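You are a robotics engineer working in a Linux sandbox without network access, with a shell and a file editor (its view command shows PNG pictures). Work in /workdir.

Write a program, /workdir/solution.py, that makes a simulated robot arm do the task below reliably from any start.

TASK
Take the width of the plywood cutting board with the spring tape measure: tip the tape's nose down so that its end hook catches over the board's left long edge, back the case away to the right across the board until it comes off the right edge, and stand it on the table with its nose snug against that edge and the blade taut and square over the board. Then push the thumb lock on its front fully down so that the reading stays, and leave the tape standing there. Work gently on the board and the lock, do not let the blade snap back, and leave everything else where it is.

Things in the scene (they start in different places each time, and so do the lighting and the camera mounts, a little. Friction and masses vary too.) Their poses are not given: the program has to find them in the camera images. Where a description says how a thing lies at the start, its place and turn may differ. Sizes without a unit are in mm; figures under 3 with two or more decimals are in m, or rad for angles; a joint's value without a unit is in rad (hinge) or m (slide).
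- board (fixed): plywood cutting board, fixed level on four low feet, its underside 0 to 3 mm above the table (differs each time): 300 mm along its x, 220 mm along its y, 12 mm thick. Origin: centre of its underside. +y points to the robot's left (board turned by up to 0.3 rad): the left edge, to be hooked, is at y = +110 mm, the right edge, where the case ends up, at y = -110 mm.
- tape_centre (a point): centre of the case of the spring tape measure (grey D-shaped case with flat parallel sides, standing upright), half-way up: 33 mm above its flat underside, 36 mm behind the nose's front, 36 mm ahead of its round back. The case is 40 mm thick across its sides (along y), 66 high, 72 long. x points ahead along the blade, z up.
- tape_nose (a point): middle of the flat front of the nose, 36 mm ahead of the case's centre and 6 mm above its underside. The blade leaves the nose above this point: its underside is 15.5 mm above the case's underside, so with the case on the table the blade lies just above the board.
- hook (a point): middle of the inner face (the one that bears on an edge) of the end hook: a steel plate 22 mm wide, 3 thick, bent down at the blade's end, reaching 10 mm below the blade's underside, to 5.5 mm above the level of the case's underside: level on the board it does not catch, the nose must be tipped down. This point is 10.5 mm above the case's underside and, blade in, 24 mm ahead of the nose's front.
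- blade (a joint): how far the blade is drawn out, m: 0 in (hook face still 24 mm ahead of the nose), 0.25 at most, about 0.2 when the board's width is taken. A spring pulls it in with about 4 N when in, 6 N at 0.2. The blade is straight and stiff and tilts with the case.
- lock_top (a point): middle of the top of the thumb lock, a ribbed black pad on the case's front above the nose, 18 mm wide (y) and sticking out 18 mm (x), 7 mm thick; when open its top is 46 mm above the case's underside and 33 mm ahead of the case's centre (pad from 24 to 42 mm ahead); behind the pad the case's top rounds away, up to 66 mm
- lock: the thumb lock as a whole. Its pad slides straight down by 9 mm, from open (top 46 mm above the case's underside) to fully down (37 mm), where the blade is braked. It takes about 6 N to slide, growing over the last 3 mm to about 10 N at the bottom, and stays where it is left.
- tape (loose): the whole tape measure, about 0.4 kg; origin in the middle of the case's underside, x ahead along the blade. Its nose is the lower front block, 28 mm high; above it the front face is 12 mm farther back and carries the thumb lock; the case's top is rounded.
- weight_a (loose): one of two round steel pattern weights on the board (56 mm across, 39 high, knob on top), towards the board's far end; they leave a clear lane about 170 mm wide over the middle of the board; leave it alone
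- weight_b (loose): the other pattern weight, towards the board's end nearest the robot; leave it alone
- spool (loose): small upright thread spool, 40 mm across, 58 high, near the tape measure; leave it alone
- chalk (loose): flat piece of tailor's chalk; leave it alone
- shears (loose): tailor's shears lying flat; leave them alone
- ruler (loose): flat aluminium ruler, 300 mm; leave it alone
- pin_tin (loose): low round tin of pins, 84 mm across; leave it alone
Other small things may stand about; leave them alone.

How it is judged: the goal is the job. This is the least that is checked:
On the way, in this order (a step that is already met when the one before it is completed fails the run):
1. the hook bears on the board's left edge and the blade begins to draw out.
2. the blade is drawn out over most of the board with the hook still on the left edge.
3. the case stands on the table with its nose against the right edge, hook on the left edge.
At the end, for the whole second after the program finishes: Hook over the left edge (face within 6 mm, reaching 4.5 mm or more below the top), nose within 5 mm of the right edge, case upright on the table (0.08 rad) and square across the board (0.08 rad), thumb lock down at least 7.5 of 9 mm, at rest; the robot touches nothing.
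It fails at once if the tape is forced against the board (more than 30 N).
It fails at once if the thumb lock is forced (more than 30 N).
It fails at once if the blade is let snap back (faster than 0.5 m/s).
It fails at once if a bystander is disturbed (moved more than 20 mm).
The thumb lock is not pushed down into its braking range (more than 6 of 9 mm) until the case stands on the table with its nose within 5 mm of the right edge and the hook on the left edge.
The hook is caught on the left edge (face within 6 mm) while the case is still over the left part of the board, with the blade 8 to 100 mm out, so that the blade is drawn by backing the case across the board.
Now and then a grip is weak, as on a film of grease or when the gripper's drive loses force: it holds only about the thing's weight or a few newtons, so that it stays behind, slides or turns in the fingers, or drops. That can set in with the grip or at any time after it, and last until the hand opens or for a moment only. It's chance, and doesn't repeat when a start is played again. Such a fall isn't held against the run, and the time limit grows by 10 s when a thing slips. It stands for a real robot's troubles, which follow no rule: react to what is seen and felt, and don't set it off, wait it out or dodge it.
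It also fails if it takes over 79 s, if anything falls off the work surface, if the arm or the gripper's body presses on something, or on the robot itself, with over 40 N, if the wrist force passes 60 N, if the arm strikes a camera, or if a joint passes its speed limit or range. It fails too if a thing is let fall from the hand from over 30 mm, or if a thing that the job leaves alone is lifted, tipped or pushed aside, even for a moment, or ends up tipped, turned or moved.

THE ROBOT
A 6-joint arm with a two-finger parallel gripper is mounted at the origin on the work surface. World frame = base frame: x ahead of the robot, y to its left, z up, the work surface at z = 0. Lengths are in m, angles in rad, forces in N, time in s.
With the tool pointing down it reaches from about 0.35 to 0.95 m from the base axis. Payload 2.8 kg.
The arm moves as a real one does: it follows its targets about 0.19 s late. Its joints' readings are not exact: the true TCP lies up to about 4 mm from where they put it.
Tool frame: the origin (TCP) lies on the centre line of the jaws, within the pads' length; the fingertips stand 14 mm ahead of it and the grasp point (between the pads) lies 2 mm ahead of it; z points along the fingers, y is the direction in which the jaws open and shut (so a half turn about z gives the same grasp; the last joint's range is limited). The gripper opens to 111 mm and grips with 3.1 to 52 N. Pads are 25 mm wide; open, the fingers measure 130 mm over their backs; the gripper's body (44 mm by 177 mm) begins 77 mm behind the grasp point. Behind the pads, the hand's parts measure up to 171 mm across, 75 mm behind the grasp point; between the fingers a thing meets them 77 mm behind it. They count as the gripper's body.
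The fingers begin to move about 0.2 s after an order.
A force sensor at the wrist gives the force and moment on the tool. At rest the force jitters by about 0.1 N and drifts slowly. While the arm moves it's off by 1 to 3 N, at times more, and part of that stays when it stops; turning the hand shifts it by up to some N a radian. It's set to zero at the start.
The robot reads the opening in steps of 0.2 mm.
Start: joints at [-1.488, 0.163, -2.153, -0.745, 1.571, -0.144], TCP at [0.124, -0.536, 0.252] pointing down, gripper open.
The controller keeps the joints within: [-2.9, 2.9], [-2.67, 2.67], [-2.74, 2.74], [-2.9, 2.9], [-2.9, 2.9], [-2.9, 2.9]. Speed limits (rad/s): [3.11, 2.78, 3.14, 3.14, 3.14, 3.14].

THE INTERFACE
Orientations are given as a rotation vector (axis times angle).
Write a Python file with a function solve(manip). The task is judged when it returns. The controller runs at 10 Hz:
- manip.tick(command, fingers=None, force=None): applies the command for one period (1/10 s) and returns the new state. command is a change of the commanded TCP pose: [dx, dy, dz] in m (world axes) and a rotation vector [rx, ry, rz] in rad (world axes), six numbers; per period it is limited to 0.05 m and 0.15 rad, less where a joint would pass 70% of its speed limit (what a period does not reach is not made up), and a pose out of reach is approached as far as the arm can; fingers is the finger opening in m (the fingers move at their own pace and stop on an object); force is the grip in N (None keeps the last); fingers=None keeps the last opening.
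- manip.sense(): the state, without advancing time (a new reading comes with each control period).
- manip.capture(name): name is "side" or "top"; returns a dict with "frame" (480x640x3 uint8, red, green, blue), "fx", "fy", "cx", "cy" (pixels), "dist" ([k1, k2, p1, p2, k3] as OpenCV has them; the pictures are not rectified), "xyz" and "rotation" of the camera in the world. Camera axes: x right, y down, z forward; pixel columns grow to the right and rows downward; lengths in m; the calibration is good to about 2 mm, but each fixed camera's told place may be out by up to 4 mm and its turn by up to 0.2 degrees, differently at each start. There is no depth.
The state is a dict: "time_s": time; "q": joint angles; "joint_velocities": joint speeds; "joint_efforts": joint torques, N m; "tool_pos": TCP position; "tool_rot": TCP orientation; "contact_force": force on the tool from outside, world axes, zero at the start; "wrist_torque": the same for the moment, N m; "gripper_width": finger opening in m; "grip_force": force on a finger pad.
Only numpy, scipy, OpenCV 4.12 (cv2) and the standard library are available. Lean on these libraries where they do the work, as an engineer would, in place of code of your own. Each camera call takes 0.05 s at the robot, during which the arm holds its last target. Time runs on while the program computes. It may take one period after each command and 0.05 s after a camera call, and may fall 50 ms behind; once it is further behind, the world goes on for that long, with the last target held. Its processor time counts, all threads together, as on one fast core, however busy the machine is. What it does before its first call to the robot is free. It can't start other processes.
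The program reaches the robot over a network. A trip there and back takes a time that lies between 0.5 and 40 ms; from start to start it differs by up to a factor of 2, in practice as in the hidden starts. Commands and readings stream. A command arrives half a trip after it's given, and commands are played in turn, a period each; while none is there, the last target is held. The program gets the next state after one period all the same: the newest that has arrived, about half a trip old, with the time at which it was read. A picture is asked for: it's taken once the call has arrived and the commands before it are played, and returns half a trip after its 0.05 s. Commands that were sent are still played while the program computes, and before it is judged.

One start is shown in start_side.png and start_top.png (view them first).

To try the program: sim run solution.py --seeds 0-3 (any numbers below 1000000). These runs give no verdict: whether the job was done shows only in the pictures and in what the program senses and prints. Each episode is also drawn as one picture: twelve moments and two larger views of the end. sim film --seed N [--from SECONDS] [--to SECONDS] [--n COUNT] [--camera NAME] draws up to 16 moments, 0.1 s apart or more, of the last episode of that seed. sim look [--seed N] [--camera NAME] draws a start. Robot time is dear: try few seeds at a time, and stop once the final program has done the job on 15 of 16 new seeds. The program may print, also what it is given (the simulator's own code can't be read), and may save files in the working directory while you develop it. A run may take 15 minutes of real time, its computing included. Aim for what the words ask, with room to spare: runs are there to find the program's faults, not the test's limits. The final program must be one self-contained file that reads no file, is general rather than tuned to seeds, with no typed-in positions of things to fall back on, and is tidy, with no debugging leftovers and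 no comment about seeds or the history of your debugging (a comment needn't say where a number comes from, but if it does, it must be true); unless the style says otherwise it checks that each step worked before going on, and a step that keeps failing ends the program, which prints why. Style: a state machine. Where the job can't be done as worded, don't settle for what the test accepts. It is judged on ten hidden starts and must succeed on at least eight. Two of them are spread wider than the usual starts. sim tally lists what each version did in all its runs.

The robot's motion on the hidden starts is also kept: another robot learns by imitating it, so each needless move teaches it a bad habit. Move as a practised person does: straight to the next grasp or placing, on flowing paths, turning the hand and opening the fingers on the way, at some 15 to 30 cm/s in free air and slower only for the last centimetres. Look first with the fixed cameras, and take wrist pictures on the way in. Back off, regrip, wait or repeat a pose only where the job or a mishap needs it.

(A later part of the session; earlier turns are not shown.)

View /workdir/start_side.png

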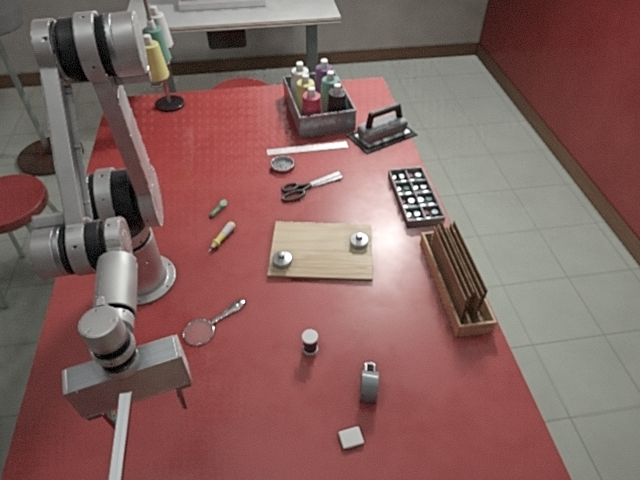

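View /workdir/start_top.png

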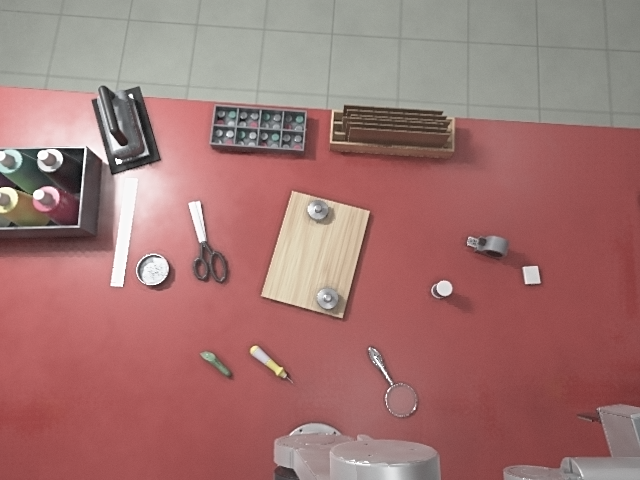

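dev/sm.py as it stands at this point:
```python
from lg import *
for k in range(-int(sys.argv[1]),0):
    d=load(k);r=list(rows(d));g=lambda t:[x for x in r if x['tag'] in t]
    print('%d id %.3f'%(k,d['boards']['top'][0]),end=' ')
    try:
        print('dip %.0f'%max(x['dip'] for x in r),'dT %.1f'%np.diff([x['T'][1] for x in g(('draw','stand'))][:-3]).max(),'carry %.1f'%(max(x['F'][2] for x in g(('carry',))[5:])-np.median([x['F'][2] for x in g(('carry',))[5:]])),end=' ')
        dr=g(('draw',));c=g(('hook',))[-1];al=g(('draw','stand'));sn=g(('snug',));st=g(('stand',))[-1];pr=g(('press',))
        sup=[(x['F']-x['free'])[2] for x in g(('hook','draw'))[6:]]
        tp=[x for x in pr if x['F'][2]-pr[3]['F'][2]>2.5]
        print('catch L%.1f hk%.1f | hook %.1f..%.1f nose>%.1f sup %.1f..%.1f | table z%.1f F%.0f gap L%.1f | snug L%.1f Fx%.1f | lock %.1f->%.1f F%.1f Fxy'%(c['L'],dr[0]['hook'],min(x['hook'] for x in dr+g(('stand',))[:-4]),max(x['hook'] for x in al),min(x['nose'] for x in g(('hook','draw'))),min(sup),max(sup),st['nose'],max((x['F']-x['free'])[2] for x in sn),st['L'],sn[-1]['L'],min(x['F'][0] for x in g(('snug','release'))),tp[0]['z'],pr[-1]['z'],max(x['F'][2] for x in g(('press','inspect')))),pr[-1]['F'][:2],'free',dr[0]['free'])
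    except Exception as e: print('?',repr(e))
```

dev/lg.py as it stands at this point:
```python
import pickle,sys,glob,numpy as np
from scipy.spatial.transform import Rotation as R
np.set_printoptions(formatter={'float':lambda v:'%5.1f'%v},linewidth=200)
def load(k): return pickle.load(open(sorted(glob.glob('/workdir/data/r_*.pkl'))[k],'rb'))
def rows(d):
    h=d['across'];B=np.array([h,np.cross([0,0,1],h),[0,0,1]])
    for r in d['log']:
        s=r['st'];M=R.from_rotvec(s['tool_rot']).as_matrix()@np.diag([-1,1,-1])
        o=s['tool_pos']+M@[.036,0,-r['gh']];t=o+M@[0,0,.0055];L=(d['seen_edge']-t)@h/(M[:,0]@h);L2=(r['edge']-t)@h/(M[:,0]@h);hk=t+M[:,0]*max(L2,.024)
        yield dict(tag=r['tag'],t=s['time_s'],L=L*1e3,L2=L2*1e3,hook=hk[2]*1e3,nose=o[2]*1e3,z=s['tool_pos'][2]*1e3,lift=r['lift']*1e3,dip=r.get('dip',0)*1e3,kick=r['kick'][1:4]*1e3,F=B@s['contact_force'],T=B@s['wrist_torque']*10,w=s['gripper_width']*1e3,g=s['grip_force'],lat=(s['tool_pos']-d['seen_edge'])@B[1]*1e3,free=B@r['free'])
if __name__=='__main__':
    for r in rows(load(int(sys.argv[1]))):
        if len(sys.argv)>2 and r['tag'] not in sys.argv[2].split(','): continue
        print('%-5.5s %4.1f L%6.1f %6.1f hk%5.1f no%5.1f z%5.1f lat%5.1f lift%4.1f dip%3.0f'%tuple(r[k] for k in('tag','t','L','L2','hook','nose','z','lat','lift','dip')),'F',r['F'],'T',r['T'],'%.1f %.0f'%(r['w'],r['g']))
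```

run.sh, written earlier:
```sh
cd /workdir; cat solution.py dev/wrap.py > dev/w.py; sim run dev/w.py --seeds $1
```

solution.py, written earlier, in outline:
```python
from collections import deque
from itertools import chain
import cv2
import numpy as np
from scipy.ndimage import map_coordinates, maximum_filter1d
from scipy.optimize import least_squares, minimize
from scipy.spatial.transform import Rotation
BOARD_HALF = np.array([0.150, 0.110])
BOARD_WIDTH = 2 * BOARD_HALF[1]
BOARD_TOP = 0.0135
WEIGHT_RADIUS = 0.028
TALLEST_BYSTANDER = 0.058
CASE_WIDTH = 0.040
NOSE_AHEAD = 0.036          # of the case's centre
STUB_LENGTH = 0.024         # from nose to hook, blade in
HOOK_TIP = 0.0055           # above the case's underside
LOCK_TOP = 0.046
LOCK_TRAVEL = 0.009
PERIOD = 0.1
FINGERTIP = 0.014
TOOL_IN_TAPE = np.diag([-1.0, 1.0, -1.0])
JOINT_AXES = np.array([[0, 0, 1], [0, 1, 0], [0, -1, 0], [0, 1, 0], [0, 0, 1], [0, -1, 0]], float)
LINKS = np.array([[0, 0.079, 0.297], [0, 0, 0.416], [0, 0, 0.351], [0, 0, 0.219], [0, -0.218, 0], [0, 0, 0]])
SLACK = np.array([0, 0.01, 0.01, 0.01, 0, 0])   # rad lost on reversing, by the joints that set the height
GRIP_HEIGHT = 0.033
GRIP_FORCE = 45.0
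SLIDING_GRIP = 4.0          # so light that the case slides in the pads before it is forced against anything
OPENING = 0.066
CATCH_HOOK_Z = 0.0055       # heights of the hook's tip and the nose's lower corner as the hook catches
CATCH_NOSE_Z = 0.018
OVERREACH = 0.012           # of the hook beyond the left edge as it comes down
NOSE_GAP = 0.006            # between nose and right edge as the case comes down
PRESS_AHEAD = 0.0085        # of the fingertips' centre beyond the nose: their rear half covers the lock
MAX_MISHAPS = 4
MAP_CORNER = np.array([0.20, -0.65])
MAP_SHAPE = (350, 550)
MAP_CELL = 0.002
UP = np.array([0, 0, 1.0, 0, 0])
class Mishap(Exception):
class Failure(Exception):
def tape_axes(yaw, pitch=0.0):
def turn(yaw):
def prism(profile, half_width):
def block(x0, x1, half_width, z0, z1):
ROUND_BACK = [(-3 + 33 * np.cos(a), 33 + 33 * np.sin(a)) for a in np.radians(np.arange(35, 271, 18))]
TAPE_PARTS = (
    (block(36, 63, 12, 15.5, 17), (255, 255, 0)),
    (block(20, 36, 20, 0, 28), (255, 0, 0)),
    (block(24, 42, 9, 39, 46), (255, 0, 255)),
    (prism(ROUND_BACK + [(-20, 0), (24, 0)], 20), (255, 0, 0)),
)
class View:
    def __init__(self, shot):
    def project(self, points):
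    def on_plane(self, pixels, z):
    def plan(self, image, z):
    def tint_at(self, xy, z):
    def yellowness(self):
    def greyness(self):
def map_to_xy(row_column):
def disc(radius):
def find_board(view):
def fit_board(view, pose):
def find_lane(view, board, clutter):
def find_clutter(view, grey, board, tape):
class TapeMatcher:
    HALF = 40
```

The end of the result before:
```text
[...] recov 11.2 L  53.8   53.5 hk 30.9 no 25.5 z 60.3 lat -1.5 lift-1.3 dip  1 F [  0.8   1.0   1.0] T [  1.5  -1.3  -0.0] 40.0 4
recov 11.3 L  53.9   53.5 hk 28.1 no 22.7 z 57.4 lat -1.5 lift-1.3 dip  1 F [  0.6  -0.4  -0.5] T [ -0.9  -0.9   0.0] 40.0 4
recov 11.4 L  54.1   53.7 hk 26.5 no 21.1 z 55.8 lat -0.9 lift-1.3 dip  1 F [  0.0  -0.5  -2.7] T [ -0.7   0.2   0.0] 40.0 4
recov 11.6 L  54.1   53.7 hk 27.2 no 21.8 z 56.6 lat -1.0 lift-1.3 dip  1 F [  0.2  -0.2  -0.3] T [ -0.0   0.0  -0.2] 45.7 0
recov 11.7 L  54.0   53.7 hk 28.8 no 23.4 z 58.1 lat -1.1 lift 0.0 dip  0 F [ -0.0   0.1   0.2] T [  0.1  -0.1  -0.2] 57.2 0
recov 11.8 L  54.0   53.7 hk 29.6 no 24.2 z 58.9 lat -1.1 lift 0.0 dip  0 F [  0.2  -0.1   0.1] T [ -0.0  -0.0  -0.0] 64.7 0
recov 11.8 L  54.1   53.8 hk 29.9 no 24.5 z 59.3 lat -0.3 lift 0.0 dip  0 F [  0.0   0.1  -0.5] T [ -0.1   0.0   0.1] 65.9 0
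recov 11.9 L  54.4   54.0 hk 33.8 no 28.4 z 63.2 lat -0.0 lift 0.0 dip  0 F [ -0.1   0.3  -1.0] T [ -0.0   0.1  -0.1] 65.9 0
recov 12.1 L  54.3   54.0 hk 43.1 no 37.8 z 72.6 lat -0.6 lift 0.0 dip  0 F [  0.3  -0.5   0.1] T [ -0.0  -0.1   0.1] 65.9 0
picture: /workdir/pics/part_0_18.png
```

```bash
cd /workdir && python3 - <<'E'
import re,ast
s=open('solution.py').read();t=ast.parse(s)
names=set()
for n in ast.walk(t):
    if isinstance(n,(ast.FunctionDef,ast.ClassDef)):names.add(n.name)
    if isinstance(n,ast.Name):names.add(n.id)
    if isinstance(n,ast.Attribute) and isinstance(n.ctx,ast.Store):names.add(n.attr)
    if isinstance(n,ast.alias):names.add(n.asname or n.name)
print([n for n in names if len(re.findall(r'\b'+n+r'\b',s))<2])
E
sim run solution.py --seeds 100-103
```

```text
['sorted', 'dict', 'zip', 'solve']
seed 100: ran (20.07 s, 0.27 s of it while the program computed)
  peaks (forces smoothed over 0.04 s; joint_speed as a share of its limit): {'wrist_N': 13.8, 'joint_speed': 0.51}
  printed:
    The tape stands locked at the right edge, its blade across the board.
seed 101: ran (20.3 s, 0.31 s of it while the program computed)
  peaks (forces smoothed over 0.04 s; joint_speed as a share of its limit): {'wrist_N': 16.08, 'joint_speed': 0.3}
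  printed:
    The tape stands locked at the right edge, its blade across the board.
seed 102: ran (20.32 s, 0.32 s of it while the program computed)
  peaks (forces smoothed over 0.04 s; joint_speed as a share of its limit): {'wrist_N': 16.46, 'joint_speed': 0.36}
  printed:
    The tape stands locked at the right edge, its blade across the board.
seed 103: ran (17.78 s, 0.75 s of it while the program computed)
  peaks (forces smoothed over 0.04 s; joint_speed as a share of its limit): {'wrist_N': 7.74, 'joint_speed': 0.3}
  printed:
    hook: the hook has not caught
    Giving up: the tape measure is not to be seen standing upright.
seed 100 drawn, picture: /workdir/pics/film_46_100.png
seed 101 drawn, picture: /workdir/pics/film_46_101.png
seed 102 drawn, picture: /workdir/pics/film_46_102.png
seed 103 drawn, picture: /workdir/pics/film_46_103.png
4 run
```

View /workdir/pics/film_46_103.png

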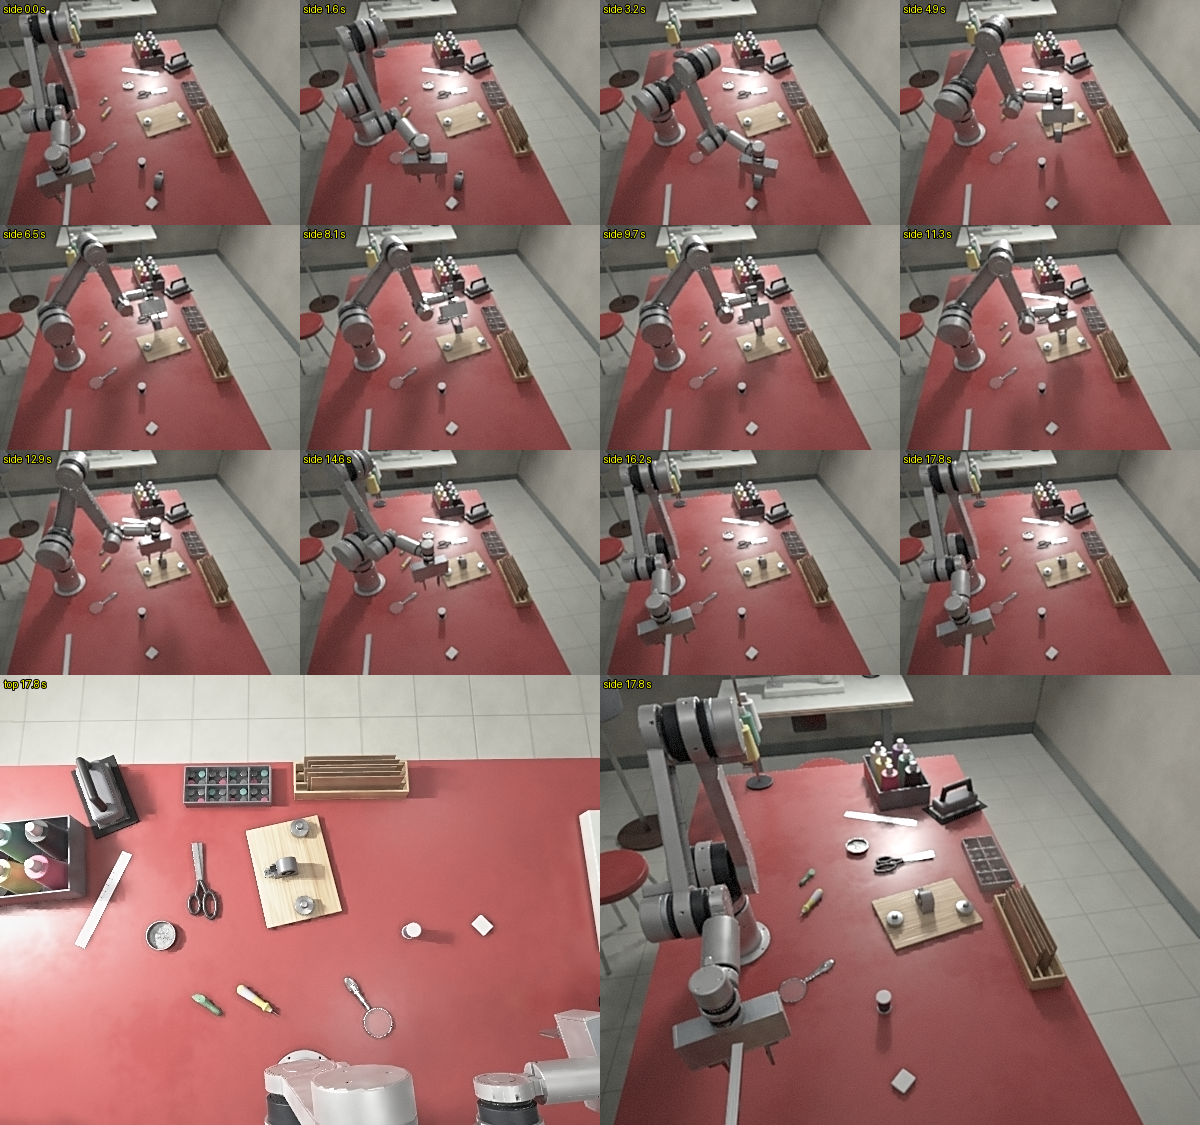

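```bash
cd /workdir && bash dev/run.sh 103; python3 dev/sm.py 1; python3 dev/lg.py -1 grasp carry hook | tail -75; cat dev/common.py dev/t4.py
```

```text
seed 103: ran (17.95 s, 0.78 s of it while the program computed)
  peaks (forces smoothed over 0.04 s; joint_speed as a share of its limit): {'wrist_N': 7.74, 'joint_speed': 0.3}
  printed:
    hook: the hook has not caught
    Giving up the tape measure is not to be seen standing upright
    id 0.595 board [0.595 0.034 0.213] pick [ 0.477 -0.41   0.033  1.167  0.   ] lane 0.006
seed 103 drawn, picture: /workdir/pics/film_47_103.png
1 run
-1 id 0.595 ? ValueError('zero-size array to reduction operation maximum which has no identity')
grasp  0.5 L 532.5  532.5 hk225.2 no218.9 z251.8 lat585.1 lift 0.0 dip  0 F [  0.1   0.0  -0.0] T [ -0.1  -0.1  -0.0] 110.9 0
grasp  0.6 L 532.5  532.5 hk225.2 no218.9 z251.8 lat585.1 lift 0.0 dip  0 F [ -0.1  -0.2   0.1] T [  0.0   0.1   0.0] 110.9 0
grasp  0.7 L 533.0  533.0 hk224.3 no219.4 z252.4 lat582.6 lift 0.0 dip  0 F [ -0.3   0.7  -0.4] T [  0.5  -0.2   0.1] 105.1 0
grasp  0.8 L 534.8  534.8 hk219.2 no219.9 z253.3 lat572.8 lift 0.0 dip  0 F [ -0.3   1.0   0.9] T [  0.5   0.3   0.0] 93.7 0
grasp  0.9 L 533.6  533.6 hk212.8 no214.3 z247.8 lat555.6 lift 0.0 dip  0 F [  1.2   0.5   0.1] T [  0.5   0.1   0.1] 81.4 0
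grasp  1.0 L 532.4  532.4 hk204.5 no205.6 z239.1 lat533.0 lift 0.0 dip  0 F [  0.6   0.1  -0.4] T [  0.2   0.0   0.1] 69.7 0
grasp  1.1 L 531.9  531.9 hk195.3 no196.0 z229.4 lat507.6 lift 0.0 dip  0 F [ -0.1   0.3  -0.4] T [ -0.0   0.0   0.1] 66.5 0
grasp  1.2 L 532.3  532.3 hk185.7 no186.1 z219.5 lat481.3 lift 0.0 dip  0 F [  0.4   0.8  -0.5] T [ -0.1  -0.1  -0.1] 66.1 0
grasp  1.3 L 534.0  534.0 hk176.0 no176.2 z209.6 lat454.7 lift 0.0 dip  0 F [  0.2   0.6  -0.8] T [  0.0  -0.1   0.1] 65.9 0
grasp  1.4 L 536.0  536.0 hk166.4 no165.8 z199.2 lat428.2 lift 0.0 dip  0 F [  0.6  -0.5  -0.9] T [  0.1   0.3   0.1] 65.9 0
grasp  1.5 L 536.8  536.8 hk157.3 no153.7 z186.8 lat402.1 lift 0.0 dip  0 F [  0.8  -0.5  -1.0] T [  0.1  -0.2  -0.1] 65.9 0
grasp  1.6 L 540.5  540.5 hk147.8 no142.8 z175.8 lat375.9 lift 0.0 dip  0 F [  0.7  -0.7  -1.1] T [ -0.0  -0.1  -0.1] 65.9 0
grasp  1.7 L 547.3  547.3 hk138.0 no133.1 z166.2 lat349.3 lift 0.0 dip  0 F [  0.1   0.2   0.3] T [  0.0   0.1   0.1] 65.9 0
grasp  1.8 L 555.3  555.3 hk128.3 no123.4 z156.4 lat322.8 lift 0.0 dip  0 F [ -0.4   0.5   1.3] T [ -0.0   0.1   0.1] 65.9 0
grasp  1.9 L 564.8  564.8 hk118.5 no113.5 z146.6 lat296.3 lift 0.0 dip  0 F [  0.1   0.0   0.6] T [ -0.1  -0.0  -0.1] 65.9 0
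grasp  2.0 L 575.4  575.4 hk108.6 no103.6 z136.6 lat270.5 lift 0.0 dip  0 F [  0.3  -0.2   0.9] T [ -0.1   0.0   0.1] 65.9 0
grasp  2.1 L 585.6  585.6 hk 98.0 no 93.0 z126.0 lat247.5 lift 0.0 dip  0 F [ -1.1  -1.0   0.6] T [ -0.4   0.0  -0.0] 65.9 0
grasp  2.2 L 593.4  593.4 hk 86.1 no 81.1 z114.2 lat230.4 lift 0.0 dip  0 F [ -0.6  -0.8   0.4] T [ -0.5  -0.1  -0.0] 65.9 0
grasp  2.3 L 598.2  598.2 hk 72.9 no 67.9 z100.9 lat220.4 lift 0.0 dip  0 F [  0.1  -0.6   0.1] T [ -0.3  -0.0   0.1] 65.9 0
grasp  2.4 L 600.8  600.8 hk 59.2 no 54.0 z 87.0 lat216.1 lift 0.0 dip  0 F [ -0.4  -0.2  -0.2] T [ -0.1  -0.1  -0.0] 65.9 0
grasp  2.5 L 602.1  602.1 hk 46.3 no 40.8 z 73.8 lat214.7 lift 0.0 dip  0 F [ -0.0   0.0  -0.6] T [ -0.1   0.0  -0.0] 65.9 0
grasp  2.6 L 603.0  603.0 hk 34.8 no 29.4 z 62.4 lat214.1 lift 0.0 dip  0 F [  0.7   0.1  -0.5] T [ -0.1   0.2   0.0] 65.9 0
grasp  2.7 L 603.1  603.1 hk 24.7 no 19.3 z 52.3 lat213.5 lift 0.0 dip  0 F [ -0.4   0.1  -0.2] T [ -0.1  -0.0   0.1] 65.9 0
grasp  2.8 L 602.6  602.6 hk 16.0 no 10.9 z 43.9 lat213.4 lift 0.0 dip  0 F [ -0.2  -0.0  -0.1] T [  0.0   0.1   0.2] 65.9 0
grasp  2.9 L 602.2  602.2 hk 10.3 no  5.1 z 38.1 lat213.3 lift 0.0 dip  0 F [ -0.5   0.2  -0.2] T [  0.0   0.1   0.1] 65.9 0
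grasp  3.0 L 602.1  602.1 hk  7.4 no  2.2 z 35.2 lat213.1 lift 0.0 dip  0 F [ -0.1   0.0  -0.1] T [ -0.0  -0.0   0.0] 65.9 0
grasp  3.1 L 602.3  602.3 hk  6.3 no  1.5 z 34.5 lat212.8 lift 0.0 dip  0 F [  0.0   0.1  -0.2] T [ -0.0  -0.2   0.0] 60.2 0
grasp  3.2 L 602.7  602.7 hk  5.9 no  1.6 z 34.6 lat212.7 lift 0.0 dip  0 F [ -0.1  -0.6  -0.2] T [ -1.0   0.0   0.1] 48.7 0
grasp  3.3 L 602.8  602.8 hk  5.7 no  1.5 z 34.6 lat212.6 lift 0.0 dip  0 F [  0.6  -0.2   2.7] T [ -0.3  -1.3   0.0] 39.8 45
import pickle,glob,cv2,numpy as np
from scipy.spatial.transform import Rotation as R
fs=sorted(glob.glob('/workdir/data/g_*.pkl'))
D=[pickle.load(open(f,'rb')) for f in fs]
def K(c): return np.array([[c['fx'],0,c['cx']],[0,c['fy'],c['cy']],[0,0,1]])
def proj(c,P):
    Rm=R.from_rotvec(c['rotation']).as_matrix()
    Q=(np.atleast_2d(P)-c['xyz'])@Rm
    return cv2.projectPoints(Q,np.zeros(3),np.zeros(3),K(c),c['dist'])[0][:,0]
def back(c,uv,z):
    n=cv2.undistortPoints(np.array(uv,float).reshape(-1,1,2),K(c),c['dist'])[:,0]
    r=np.c_[n,np.ones(len(n))]@R.from_rotvec(c['rotation']).as_matrix().T
    return c['xyz']+r*((z-c['xyz'][2])/r[:,2:3])
from common import *
import sys,time;sys.path.insert(0,'..')
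from solution import *
for i,d in enumerate(D):
    t0=time.process_time();t=View(d['top']);b=fit_board(t,find_board(t));g=t.greyness();f=find_tape(t,g,b);c=find_clutter(t,g,f[0])
    print(i,f[0].round(3),len(c),'lane %.3f'%find_lane(t,b,c),blade_lies_across(t,b,0),'%.2f'%(time.process_time()-t0))
```

```bash
cd /workdir && cat dev/lg.py; python3 dev/lg.py -1 carry | tail -12;  python3 dev/lg.py -1 hook; sim film --seed 103 --from 6.5 --to 9.7 --n 9 --camera top
```

```text
import pickle,sys,glob,numpy as np
from scipy.spatial.transform import Rotation as R
np.set_printoptions(formatter={'float':lambda v:'%5.1f'%v},linewidth=200)
def load(k): return pickle.load(open(sorted(glob.glob('/workdir/data/r_*.pkl'))[k],'rb'))
def rows(d):
    h=d['across'];B=np.array([h,np.cross([0,0,1],h),[0,0,1]])
    for r in d['log']:
        s=r['st'];M=R.from_rotvec(s['tool_rot']).as_matrix()@np.diag([-1,1,-1])
        o=s['tool_pos']+M@[.036,0,-r['gh']];t=o+M@[0,0,.0055];L=(d['seen_edge']-t)@h/(M[:,0]@h);L2=(r['edge']-t)@h/(M[:,0]@h);hk=t+M[:,0]*max(L2,.024)
        yield dict(tag=r['tag'],t=s['time_s'],L=L*1e3,L2=L2*1e3,hook=hk[2]*1e3,nose=o[2]*1e3,z=s['tool_pos'][2]*1e3,lift=r['lift']*1e3,dip=r.get('dip',0)*1e3,kick=r['kick'][1:4]*1e3,F=B@s['contact_force'],T=B@s['wrist_torque']*10,w=s['gripper_width']*1e3,g=s['grip_force'],lat=(s['tool_pos']-d['seen_edge'])@B[1]*1e3,free=B@r['free'])
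if __name__=='__main__':
    for r in rows(load(int(sys.argv[1]))):
        if len(sys.argv)>2 and r['tag'] not in sys.argv[2].split(','): continue
        print('%-5.5s %4.1f L%6.1f %6.1f hk%5.1f no%5.1f z%5.1f lat%5.1f lift%4.1f dip%3.0f'%tuple(r[k] for k in('tag','t','L','L2','hook','nose','z','lat','lift','dip')),'F',r['F'],'T',r['T'],'%.1f %.0f'%(r['w'],r['g']))
carry  4.8 L 337.8  337.8 hk-42.5 no 48.0 z 91.4 lat131.8 lift 0.0 dip  0 F [  0.3  -0.1  -4.3] T [ -1.7  -4.5  -0.0] 39.8 45
carry  4.9 L 316.4  316.4 hk-37.0 no 57.9 z102.1 lat121.2 lift 0.0 dip  0 F [ -0.8  -0.3  -4.8] T [ -2.2  -4.1   0.3] 39.8 45
carry  5.0 L 293.8  293.8 hk-30.5 no 66.1 z111.1 lat112.1 lift 0.0 dip  0 F [ -0.7   0.3  -3.7] T [ -1.8  -5.2   0.0] 39.8 45
carry  5.1 L 271.5  271.5 hk-23.7 no 73.5 z119.1 lat102.8 lift 0.0 dip  0 F [ -1.3   0.5  -3.4] T [ -1.7  -5.4  -0.0] 39.8 45
carry  5.2 L 248.7  248.7 hk-17.7 no 78.5 z124.7 lat 94.2 lift 0.0 dip  0 F [ -0.5  -0.3  -3.6] T [ -2.0  -5.8   0.3] 39.8 45
carry  5.3 L 224.6  224.6 hk-13.3 no 79.8 z126.6 lat 87.5 lift 0.0 dip  0 F [ -0.5   0.6  -4.0] T [ -1.2  -6.7  -0.2] 39.8 45
carry  5.4 L 201.3  201.3 hk -8.7 no 80.3 z127.7 lat 79.5 lift 0.0 dip  0 F [  0.3   0.2  -4.1] T [ -1.6  -7.2  -0.1] 39.8 45
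carry  5.5 L 178.9  178.9 hk -2.0 no 82.0 z129.9 lat 69.7 lift 0.0 dip  0 F [ -0.8  -0.1  -4.3] T [ -1.5  -7.7  -0.1] 39.8 45
carry  5.6 L 156.5  156.5 hk  7.2 no 84.8 z133.1 lat 59.2 lift 0.0 dip  0 F [ -0.5   0.3  -4.0] T [ -1.5  -7.9  -0.0] 39.8 45
carry  5.7 L 133.7  133.7 hk 15.2 no 84.6 z133.4 lat 49.0 lift 0.0 dip  0 F [  0.2   0.2  -3.6] T [ -1.4  -8.1   0.1] 39.8 45
carry  5.8 L 110.6  110.6 hk 19.9 no 79.6 z128.7 lat 39.7 lift 0.0 dip  0 F [  0.6   0.3  -4.1] T [ -1.0  -8.8  -0.0] 39.8 45
carry  5.9 L  87.1   87.1 hk 23.3 no 71.7 z121.1 lat 30.9 lift 0.0 dip  0 F [  0.8  -0.5  -4.8] T [ -0.9  -9.5  -0.0] 39.8 45
hook   6.0 L  63.3   63.3 hk 27.7 no 63.3 z112.9 lat 22.4 lift 0.0 dip  0 F [ -0.2   0.0  -5.0] T [ -0.7 -10.2  -0.0] 39.8 45
hook   6.1 L  40.6   40.6 hk 33.8 no 56.1 z105.8 lat 14.6 lift 0.0 dip  0 F [  0.3  -0.4  -3.9] T [ -0.7 -11.0   0.2] 39.8 45
hook   6.2 L  22.3   22.3 hk 38.4 no 50.4 z100.2 lat  8.5 lift 0.0 dip  0 F [  1.0  -0.1  -4.7] T [ -0.2 -11.2   0.2] 39.8 45
hook   6.3 L  11.5   11.5 hk 32.8 no 45.0 z 94.9 lat  3.8 lift 0.0 dip  0 F [  0.9  -0.2  -4.2] T [ -0.4 -11.2   0.3] 39.8 45
hook   6.4 L   8.0    8.0 hk 26.4 no 38.9 z 88.7 lat  2.0 lift 0.0 dip  0 F [  0.4  -0.8  -4.7] T [ -0.4 -11.0   0.2] 39.8 45
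hook   6.5 L   8.2    8.2 hk 20.3 no 32.8 z 82.7 lat  2.5 lift 0.0 dip  0 F [ -0.1  -0.5  -4.8] T [ -0.2 -10.8  -0.0] 39.8 45
hook   6.6 L   8.5    8.5 hk 17.3 no 29.8 z 79.7 lat  1.9 lift 0.0 dip  0 F [ -0.3   0.0  -4.5] T [ -0.2 -10.7   0.0] 39.8 45
hook   6.7 L   8.4    8.4 hk 15.7 no 28.2 z 78.1 lat  1.0 lift 0.0 dip  0 F [ -0.2   0.1  -4.3] T [ -0.4 -10.7   0.0] 39.8 45
hook   6.8 L   8.4    8.4 hk 14.2 no 26.8 z 76.6 lat  0.5 lift 0.0 dip  0 F [ -0.2   0.2  -4.1] T [ -0.1 -10.6  -0.0] 39.8 45
hook   6.9 L   8.4    8.4 hk 12.7 no 25.2 z 75.1 lat  0.3 lift 0.0 dip  0 F [  0.1   0.0  -4.2] T [ -0.1 -10.7   0.1] 39.8 45
hook   7.0 L   8.4    8.4 hk 11.0 no 23.6 z 73.4 lat  0.2 lift 0.0 dip  0 F [ -0.0  -0.0  -4.4] T [ -0.2 -10.9  -0.1] 39.8 45
hook   7.1 L   8.4    8.4 hk  9.4 no 21.9 z 71.8 lat  0.2 lift-0.1 dip  0 F [  0.3  -0.1  -4.3] T [ -0.2 -10.6   0.1] 39.8 45
hook   7.2 L   8.4    8.4 hk  7.8 no 20.3 z 70.2 lat  0.3 lift-0.1 dip  0 F [ -0.0   0.0  -4.2] T [ -0.1 -10.8  -0.1] 39.8 45
hook   7.3 L   8.4    8.4 hk  6.7 no 19.3 z 69.2 lat  0.2 lift-0.1 dip  0 F [ -0.1  -0.2  -4.3] T [ -0.1 -10.9   0.0] 39.8 45
hook   7.4 L   8.3    8.3 hk  6.4 no 18.9 z 68.8 lat -0.2 lift-0.2 dip  0 F [  0.2  -0.9  -4.4] T [ -0.5 -11.0   0.4] 39.8 45
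hook   7.5 L   9.1    9.1 hk  5.7 no 18.3 z 68.2 lat  0.7 lift-0.2 dip  0 F [  0.3   0.2  -4.5] T [  0.1 -11.1   0.0] 39.8 45
hook   7.6 L  12.5   12.5 hk  5.2 no 17.7 z 67.6 lat  1.5 lift-0.2 dip  0 F [ -0.2   0.3  -4.4] T [  0.0 -10.9  -0.1] 39.8 45
hook   7.7 L  17.0   17.0 hk  5.1 no 17.6 z 67.5 lat  1.7 lift-0.1 dip  0 F [ -0.3   0.2  -4.4] T [ -0.1 -10.7  -0.1] 39.8 45
hook   7.8 L  21.5   21.5 hk  5.4 no 17.9 z 67.8 lat  1.7 lift-0.1 dip  0 F [ -0.2  -0.2  -4.4] T [ -0.1 -11.1   0.0] 39.8 45
hook   7.9 L  24.0   24.0 hk  5.5 no 17.8 z 67.7 lat  1.6 lift-0.1 dip  0 F [  0.4  -0.0  -4.1] T [ -0.2 -10.9  -0.2] 39.8 45
hook   8.0 L  25.6   25.6 hk  4.0 no 17.0 z 66.8 lat  1.9 lift-0.0 dip  0 F [  0.0  -0.3  -4.2] T [ -0.3 -10.5   0.2] 39.8 45
hook   8.1 L  26.8   26.8 hk  3.6 no 17.0 z 66.7 lat  1.9 lift 0.2 dip  0 F [ -0.1   0.6  -4.6] T [ -0.0 -10.4  -0.1] 39.8 45
hook   8.2 L  27.8   27.8 hk  5.2 no 18.7 z 68.3 lat  1.2 lift 0.4 dip  0 F [ -0.3   0.3  -4.3] T [ -0.1  -9.9  -0.0] 39.8 45
hook   8.3 L  28.8   28.8 hk  6.8 no 20.3 z 69.7 lat  0.5 lift 0.4 dip  0 F [ -0.2   0.2  -4.3] T [ -0.1  -9.7   0.2] 39.8 45
hook   8.4 L  29.8   29.8 hk  7.5 no 20.9 z 70.2 lat  0.2 lift 0.3 dip  0 F [ -0.3   0.2  -4.1] T [ -0.0  -9.4   0.1] 39.8 45
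hook   8.5 L  30.8   30.8 hk  7.5 no 20.9 z 70.0 lat  0.2 lift 0.0 dip  0 F [ -0.3  -0.0  -3.9] T [ -0.0  -9.0  -0.2] 39.8 45
hook   8.6 L  32.0   32.0 hk  7.2 no 20.6 z 69.5 lat  0.2 lift-0.2 dip  0 F [ -0.0  -0.0  -4.2] T [ -0.0  -8.9  -0.1] 39.8 45
hook   8.7 L  33.3   33.3 hk  6.8 no 20.4 z 69.0 lat  0.2 lift-0.4 dip  0 F [  0.1  -0.1  -4.8] T [ -0.0  -8.7  -0.0] 39.8 45
hook   8.8 L  34.7   34.7 hk  6.6 no 20.1 z 68.5 lat  0.2 lift-0.5 dip  0 F [  0.2  -0.2  -4.2] T [ -0.1  -8.1  -0.1] 39.8 45
hook   8.9 L  36.3   36.3 hk  6.3 no 19.9 z 68.0 lat  0.2 lift-0.6 dip  0 F [  0.1   0.1  -4.4] T [ -0.1  -8.0  -0.1] 39.8 45
hook   9.0 L  37.9   37.9 hk  6.1 no 19.8 z 67.6 lat  0.2 lift-0.7 dip  0 F [  0.3   0.0  -3.9] T [ -0.1  -7.7   0.0] 39.8 45
picture: /workdir/pics/part_1_103.png
```

View /workdir/pics/part_1_103.png

```bash
cd /workdir && python3 dev/sm.py 28 | cut -c1-190; python3 dev/lg.py -1 recover | head -32; cat > dev/t6.py <<'E'
import sys;sys.path.insert(0,'/workdir');sys.path.insert(0,'/workdir/dev')
from solution import *
import lg
np.set_printoptions(formatter=None,precision=4,suppress=True)
d=lg.load(int(sys.argv[1]))
print('pick',d['pick'],'err',d['top_error'],d['boards'],'seen_edge',d['seen_edge'],d['across'])
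put=(d['seen_edge']-0.09*d['across']);print('put',put)
ims=[]
for n,k,c in d['pics']:
    v=View(c);g=v.greyness()
    p,z=(np.r_[d['pick'][:2]-d['top_error'],.04],0) if k==0 else (np.r_[put[:2],.05],BOARD_TOP)
    m=TapeMatcher(v,g,p,z);s,q=m.search();s2,q2=m.refine(q);print(n,k,round(s,2),round(s2,2),q2)
    cx,cy=np.round(v.project(p)[0]).astype(int)
    im=cv2.resize(cv2.getRectSubPix(c['frame'],(81,81),(float(cx),float(cy))),None,fx=4,fy=4,interpolation=cv2.INTER_CUBIC)
    f=cv2.cvtColor(cv2.resize((m.features[...,0]*255).astype(np.uint8),None,fx=4,fy=4),cv2.COLOR_GRAY2RGB)
    im2=im.copy()
    for cor,_ in TAPE_PARTS:
        px=v.project(cor@tape_axes(q2[2]).T+[*q2[:2],z]);cv2.polylines(im2,[cv2.convexHull(((px-[cx-40,cy-40]+.5)*4).astype(np.int32))],True,(0,255,0))
    ims.append(np.vstack([im,im2,f]))
cv2.imwrite('/workdir/pics/m.png',np.hstack([ims[0],ims[1],ims[-2],ims[-1]])[...,::-1])
E
python3 dev/t6.py -1
```

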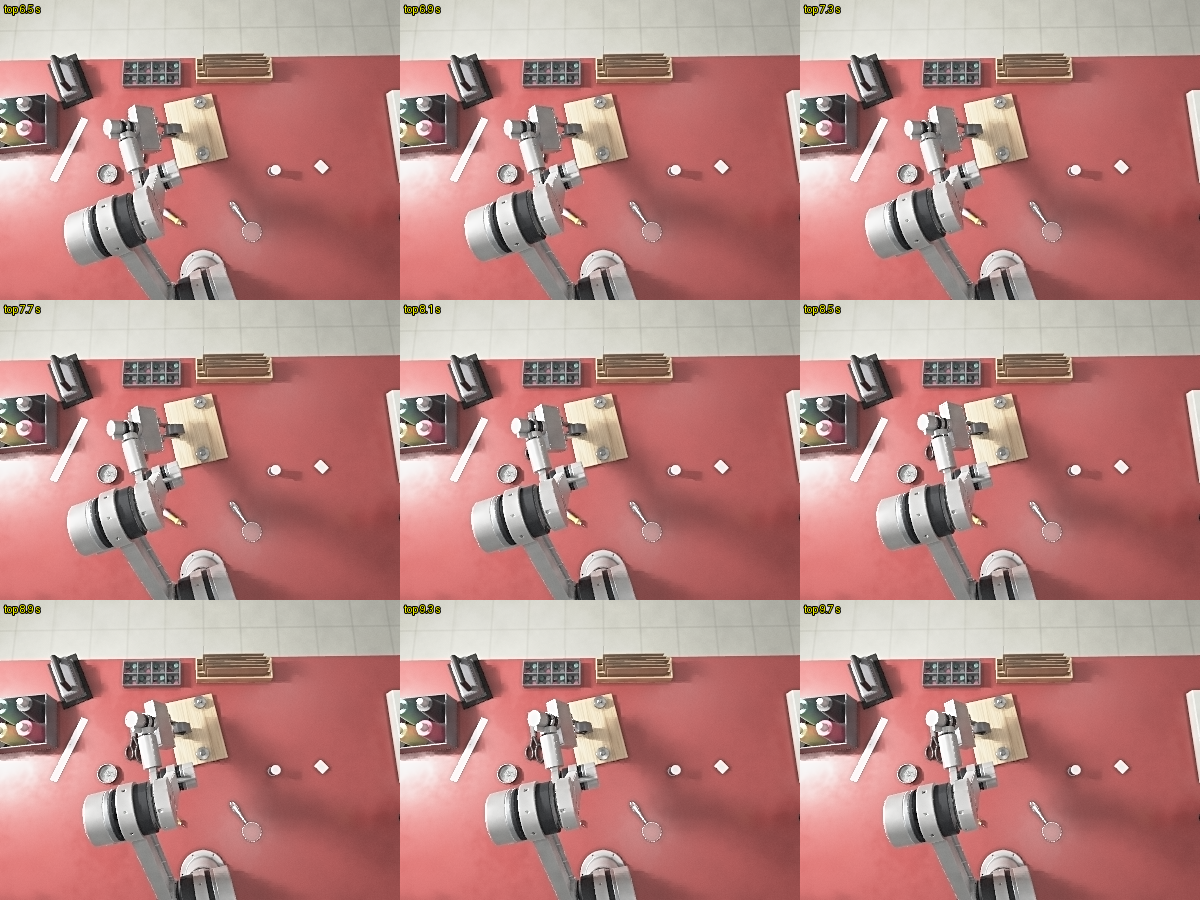

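```text
recov  9.1 L  39.8   39.8 hk  5.8 no 19.7 z 67.2 lat  0.1 lift-0.8 dip  0 F [ -0.1  -0.2  -4.0] T [ -0.0  -7.3   0.0] 39.8 45
recov  9.2 L  41.3   41.3 hk  5.4 no 20.0 z 67.4 lat  0.1 lift-0.9 dip  0 F [  0.3  -0.1  -5.1] T [ -0.4  -8.2   0.2] 39.8 45
recov  9.3 L  43.5   43.5 hk  5.0 no 21.3 z 69.1 lat  0.1 lift-0.9 dip  0 F [ -0.4   0.2  -4.4] T [ -0.0  -7.1  -0.1] 39.8 45
recov  9.4 L  41.8   41.8 hk  5.1 no 21.2 z 69.2 lat -0.4 lift-0.8 dip  0 F [  0.1   0.1  -4.4] T [ -0.2  -7.6  -0.1] 39.8 45
recov  9.5 L  39.2   39.2 hk  4.6 no 19.6 z 67.7 lat -0.4 lift-0.8 dip  0 F [  0.6  -0.2  -4.9] T [ -0.4  -8.8   0.2] 39.8 45
recov  9.6 L  38.0   38.0 hk  4.1 no 18.4 z 66.4 lat  0.4 lift-0.8 dip  0 F [  0.1   0.2  -4.2] T [ -0.5  -7.8   0.0] 39.8 45
recov  9.7 L  34.7   34.7 hk  7.0 no 19.1 z 66.9 lat  0.6 lift-0.8 dip  0 F [  0.8   0.3  -5.5] T [  0.5  -8.9  -0.3] 39.8 45
recov  9.8 L  33.8   33.8 hk 16.3 no 27.2 z 74.7 lat -2.1 lift-0.8 dip  0 F [  0.9  -0.2  -4.0] T [ -0.6  -8.0   0.1] 39.8 45
recov  9.9 L  35.3   35.3 hk 25.4 no 35.6 z 82.4 lat -4.0 lift-0.8 dip  0 F [  0.4  -0.4  -3.6] T [ -0.3  -6.8   0.1] 39.8 45
recov 10.0 L  37.1   37.1 hk 30.4 no 39.2 z 84.8 lat -4.3 lift-0.8 dip  0 F [  0.3  -0.5  -3.2] T [  0.1  -5.9   0.0] 39.8 45
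recov 10.1 L  39.6   39.6 hk 32.7 no 39.6 z 83.6 lat -4.0 lift-0.8 dip  0 F [  0.2  -0.4  -4.0] T [ -0.1  -5.0  -0.1] 39.8 45
recov 10.2 L  42.6   42.6 hk 34.6 no 39.1 z 81.1 lat -3.7 lift-0.8 dip  0 F [  0.2  -0.2  -4.1] T [  0.0  -3.8  -0.0] 40.0 4
recov 10.3 L  45.8   45.8 hk 36.7 no 38.4 z 78.3 lat -3.1 lift-0.8 dip  0 F [ -0.6  -0.0  -4.1] T [ -0.2  -2.6   0.1] 40.0 4
recov 10.4 L  48.9   48.9 hk 38.1 no 37.2 z 75.0 lat -1.6 lift-0.8 dip  0 F [ -0.3  -0.4  -4.9] T [ -0.1  -1.6  -0.2] 40.0 4
recov 10.5 L  51.3   51.3 hk 39.2 no 36.2 z 72.5 lat -0.5 lift-0.8 dip  0 F [ -0.4   0.1  -4.9] T [ -0.1  -0.6   0.0] 40.0 4
recov 10.6 L  52.7   52.7 hk 40.7 no 36.4 z 71.8 lat -0.5 lift-0.8 dip  0 F [ -0.2  -0.3  -3.8] T [ -0.4  -0.2   0.0] 40.0 4
recov 10.7 L  53.2   53.2 hk 38.5 no 33.6 z 68.5 lat -0.1 lift-0.8 dip  0 F [ -0.1   0.1  -3.9] T [ -0.3  -0.2  -0.1] 40.0 4
recov 10.8 L  53.1   53.1 hk 33.2 no 27.9 z 62.6 lat  1.2 lift-0.8 dip  0 F [  0.2   0.7  -4.9] T [  0.0  -0.3   0.0] 40.0 4
recov 10.9 L  53.4   53.4 hk 29.2 no 23.8 z 58.4 lat  1.1 lift-0.8 dip  0 F [  0.2  -0.2  -4.4] T [ -0.3  -0.1   0.1] 40.0 4
recov 11.0 L  53.7   53.7 hk 26.1 no 20.6 z 55.3 lat  0.8 lift-0.8 dip  0 F [ -0.1  -0.1  -4.3] T [ -0.1  -0.2  -0.0] 40.0 4
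recov 11.1 L  54.0   54.0 hk 23.3 no 17.9 z 52.6 lat  0.4 lift-0.8 dip  0 F [ -0.1  -0.0  -4.4] T [ -0.2  -0.2  -0.2] 40.0 4
recov 11.2 L  54.2   54.2 hk 20.6 no 15.1 z 49.8 lat  0.2 lift-0.8 dip  0 F [ -0.1  -0.1  -4.4] T [ -0.1  -0.2  -0.1] 40.0 4
recov 11.3 L  54.3   54.3 hk 18.0 no 12.6 z 47.3 lat  0.1 lift-0.8 dip  0 F [  0.7   0.6  -1.2] T [  0.5  -1.0   0.0] 40.0 4
recov 11.4 L  54.6   54.6 hk 17.1 no 11.7 z 46.4 lat -0.8 lift-0.8 dip  0 F [  0.7   3.4   7.5] T [  7.1  -0.8  -0.3] 40.0 4
recov 11.5 L  54.6   54.6 hk 16.8 no 11.4 z 46.1 lat -0.8 lift-0.8 dip  0 F [  0.5   2.0   6.2] T [  4.6  -0.9  -0.2] 40.0 4
recov 11.6 L  54.6   54.6 hk 16.7 no 11.3 z 46.0 lat -0.8 lift-0.8 dip  0 F [  0.3   0.2  -0.1] T [ -0.0  -0.2  -0.1] 45.7 0
recov 11.7 L  54.6   54.6 hk 16.7 no 11.3 z 46.0 lat -0.8 lift 0.0 dip  0 F [ -0.0  -0.1   0.0] T [  0.0  -0.0  -0.1] 57.2 0
recov 11.8 L  54.6   54.6 hk 16.7 no 11.3 z 46.0 lat -0.7 lift 0.0 dip  0 F [ -0.1  -0.1   0.2] T [ -0.4  -0.1   0.0] 64.7 0
recov 11.9 L  54.4   54.4 hk 18.0 no 12.5 z 47.2 lat -0.1 lift 0.0 dip  0 F [ -0.1   0.0  -0.8] T [  0.1  -0.0  -0.1] 65.9 0
recov 12.0 L  54.5   54.5 hk 24.2 no 18.7 z 53.4 lat -0.5 lift 0.0 dip  0 F [  0.2   0.2  -0.5] T [ -0.1   0.1   0.1] 65.9 0
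recov 12.1 L  54.8   54.8 hk 35.8 no 30.4 z 65.0 lat -1.6 lift 0.0 dip  0 F [ -0.3  -0.2  -0.9] T [ -0.2   0.0   0.1] 65.9 0
pick [ 0.4773 -0.4097  0.033   1.1673  0.    ] err [-0.0028  0.0012] {'top': array([0.5954, 0.0339, 0.2131]), 'side': array([0.5884, 0.0369, 0.2129])} seen_edge [0.5753 0.1439 0.    ] [-0.2115  0.9774  0.    ]
put [0.5943 0.0559 0.    ]
top 0 0.82 0.83 [ 0.4789 -0.4102  1.1373]
side 0 0.8 0.8 [ 0.4745 -0.4143  1.1955]
top 117 0.52 0.56 [0.5993 0.0858 2.7823]
top 134 0.59 0.6 [0.5948 0.0572 1.7858]
top 154 0.57 0.58 [0.5949 0.0568 1.792 ]
top 154 0.57 0.58 [0.5949 0.0569 1.787 ]
side 154 0.19 0.21 [0.5879 0.0551 1.6486]
Traceback (most recent call last):
  File "/workdir/dev/sm.py", line 3, in <module>
    d=load(k);r=list(rows(d));g=lambda t:[x for x in r if x['tag'] in t]
  File "/workdir/dev/lg.py", line 4, in load
    def load(k): return pickle.load(open(sorted(glob.glob('/workdir/data/r_*.pkl'))[k],'rb'))
                                         ~~~~~~~~~~~~~~~~~~~~~~~~~~~~~~~~~~~~~~~~~~^^^
IndexError: list index out of range
```

View /workdir/pics/m.png

```bash
cd /workdir && ls data/r_* | wc -l; python3 dev/sm.py 20 | cut -c1-190
```

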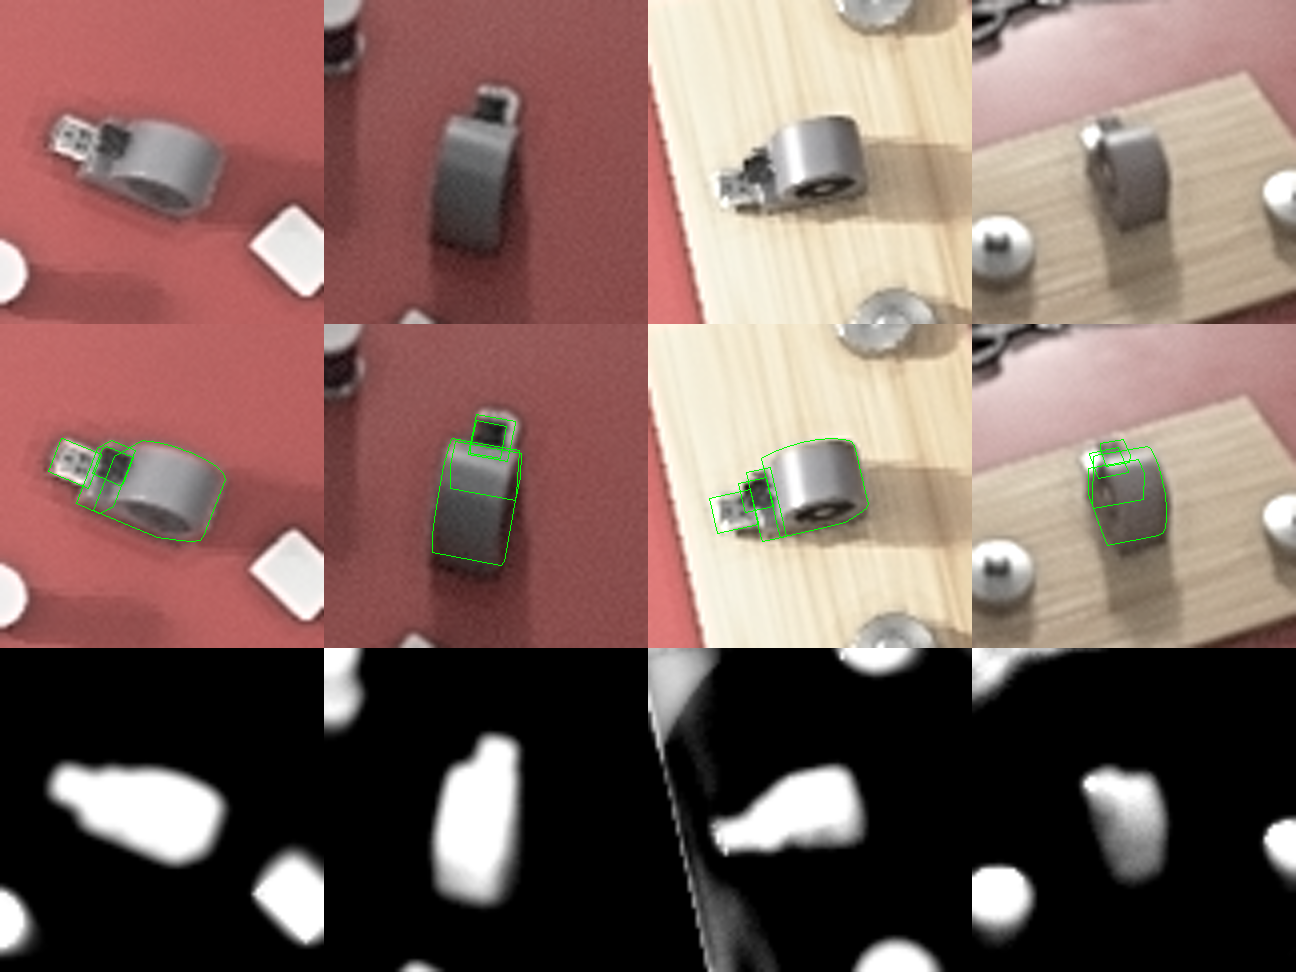

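```text
21
-20 id 0.527 dip 0 dT 1.0 carry 1.4 catch L25.1 hk8.2 | hook 4.4..8.2 nose>18.6 sup -1.8..2.0 | table z-0.2 F11 gap L225.1 | snug L221.5 Fx-7.3 | lock 61.7->52.7 F13.6 Fxy [  0.5   5.1] free
-19 id 0.603 dip 0 dT 1.2 carry 0.7 catch L29.2 hk8.8 | hook 4.4..8.8 nose>18.8 sup -1.4..2.0 | table z-0.3 F12 gap L228.5 | snug L223.1 Fx-6.8 | lock 61.7->53.2 F14.8 Fxy [  1.3   0.7] free
-18 id 0.565 dip 0 dT 0.9 carry 0.9 ? ValueError('max() iterable argument is empty')
-17 id 0.600 dip 0 dT 14.9 carry 10.4 catch L26.7 hk8.0 | hook 3.0..8.4 nose>18.7 sup -2.4..2.4 | table z-0.8 F12 gap L226.2 | snug L222.2 Fx-7.0 | lock 61.8->53.3 F16.4 Fxy [  2.3   2.2] fr
-16 id 0.587 dip 11 dT 0.9 carry 1.7 catch L24.8 hk7.1 | hook 2.5..7.1 nose>18.0 sup -1.1..2.2 | table z-0.6 F11 gap L225.1 | snug L220.0 Fx-6.9 | lock 61.9->53.0 F15.3 Fxy [  0.9   0.2] fre
-15 id 0.506 dip 34 dT 1.4 carry 1.7 catch L31.3 hk8.5 | hook -4.1..8.5 nose>17.9 sup -1.5..1.8 | table z-1.2 F11 gap L231.5 | snug L226.6 Fx-8.3 | lock 61.7->52.7 F13.6 Fxy [  1.3   5.6] fr
-14 id 0.574 ? ValueError('zero-size array to reduction operation maximum which has no identity')
-13 id 0.582 dip 15 dT 1.0 carry 1.8 catch L25.2 hk7.1 | hook 1.6..7.1 nose>18.1 sup -1.3..2.0 | table z-0.2 F11 gap L225.4 | snug L220.1 Fx-7.3 | lock 61.9->53.0 F15.5 Fxy [  1.4   0.1] fre
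-12 id 0.574 dip 21 dT 1.8 carry 0.9 catch L25.2 hk7.2 | hook 0.9..7.2 nose>17.6 sup -1.5..4.8 | table z-0.2 F11 gap L225.3 | snug L221.8 Fx-8.1 | lock 62.0->53.0 F13.8 Fxy [ -0.3   4.7] fre
-11 id 0.517 dip 14 dT 0.7 carry 1.6 catch L27.0 hk6.0 | hook 1.3..6.4 nose>18.1 sup -1.2..1.3 | table z-1.2 F11 gap L227.0 | snug L221.8 Fx-5.8 | lock 61.7->52.7 F18.6 Fxy [  2.4   1.3] fre
-10 id 0.554 dip 28 dT 1.2 carry 11.4 catch L24.3 hk5.2 | hook -2.0..5.3 nose>18.4 sup -1.3..7.6 | table z-0.2 F9 gap L225.4 | snug L206.7 Fx-0.6 | lock 62.0->53.1 F12.8 Fxy [  2.7   4.9] fr
-9 id 0.570 dip 12 dT 1.4 carry 1.2 catch L27.1 hk8.1 | hook 3.0..8.1 nose>17.3 sup -2.1..2.1 | table z0.8 F11 gap L226.6 | snug L222.3 Fx-8.1 | lock 62.8->53.5 F17.3 Fxy [  3.8   2.9] free 
-8 id 0.603 dip 10 dT 2.9 carry 0.8 catch L22.7 hk6.7 | hook 3.9..6.7 nose>18.0 sup -0.6..1.3 | table z-0.0 F11 gap L223.9 | snug L219.4 Fx-6.8 | lock 62.0->53.1 F13.9 Fxy [  1.3   3.8] free
-7 id 0.538 dip 10 dT 1.3 carry 1.1 catch L27.4 hk7.3 | hook 2.4..7.3 nose>18.3 sup -1.2..1.8 | table z-0.7 F10 gap L227.5 | snug L222.3 Fx-6.7 | lock 61.7->52.7 F16.3 Fxy [  1.8  -0.9] free
-6 id 0.556 dip 8 dT 0.9 carry 0.6 catch L23.7 hk6.7 | hook 3.1..6.7 nose>18.1 sup -1.4..2.2 | table z0.0 F11 gap L224.7 | snug L219.7 Fx-8.2 | lock 61.8->52.8 F16.8 Fxy [  1.7   0.4] free [
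-5 id 0.532 dip 27 dT 1.2 carry 1.4 catch L24.4 hk4.9 | hook -2.0..6.8 nose>17.4 sup -1.6..2.1 | table z-1.4 F12 gap L225.7 | snug L220.7 Fx-7.1 | lock 61.7->52.8 F19.2 Fxy [  1.6   1.6] fre
-4 id 0.547 dip 8 dT 1.0 carry 0.8 catch L28.6 hk7.7 | hook 2.9..7.7 nose>18.4 sup -1.3..1.8 | table z0.5 F10 gap L227.9 | snug L224.5 Fx-7.8 | lock 61.8->52.9 F15.8 Fxy [  0.8  -0.3] free [
-3 id 0.557 dip 10 dT 1.0 carry 1.4 catch L24.7 hk6.9 | hook 3.8..6.9 nose>18.1 sup -0.8..1.4 | table z-0.8 F10 gap L224.6 | snug L221.3 Fx-6.6 | lock 61.9->52.8 F15.4 Fxy [ -1.1   4.4] free
-2 id 0.490 dip 3 dT 12.5 carry 11.0 catch L25.7 hk7.0 | hook 3.8..7.0 nose>18.6 sup -0.9..1.6 | table z0.2 F11 gap L225.7 | snug L220.8 Fx-7.1 | lock 61.5->52.4 F16.6 Fxy [  1.5  -2.1] free
-1 id 0.595 ? ValueError('zero-size array to reduction operation maximum which has no identity')
```

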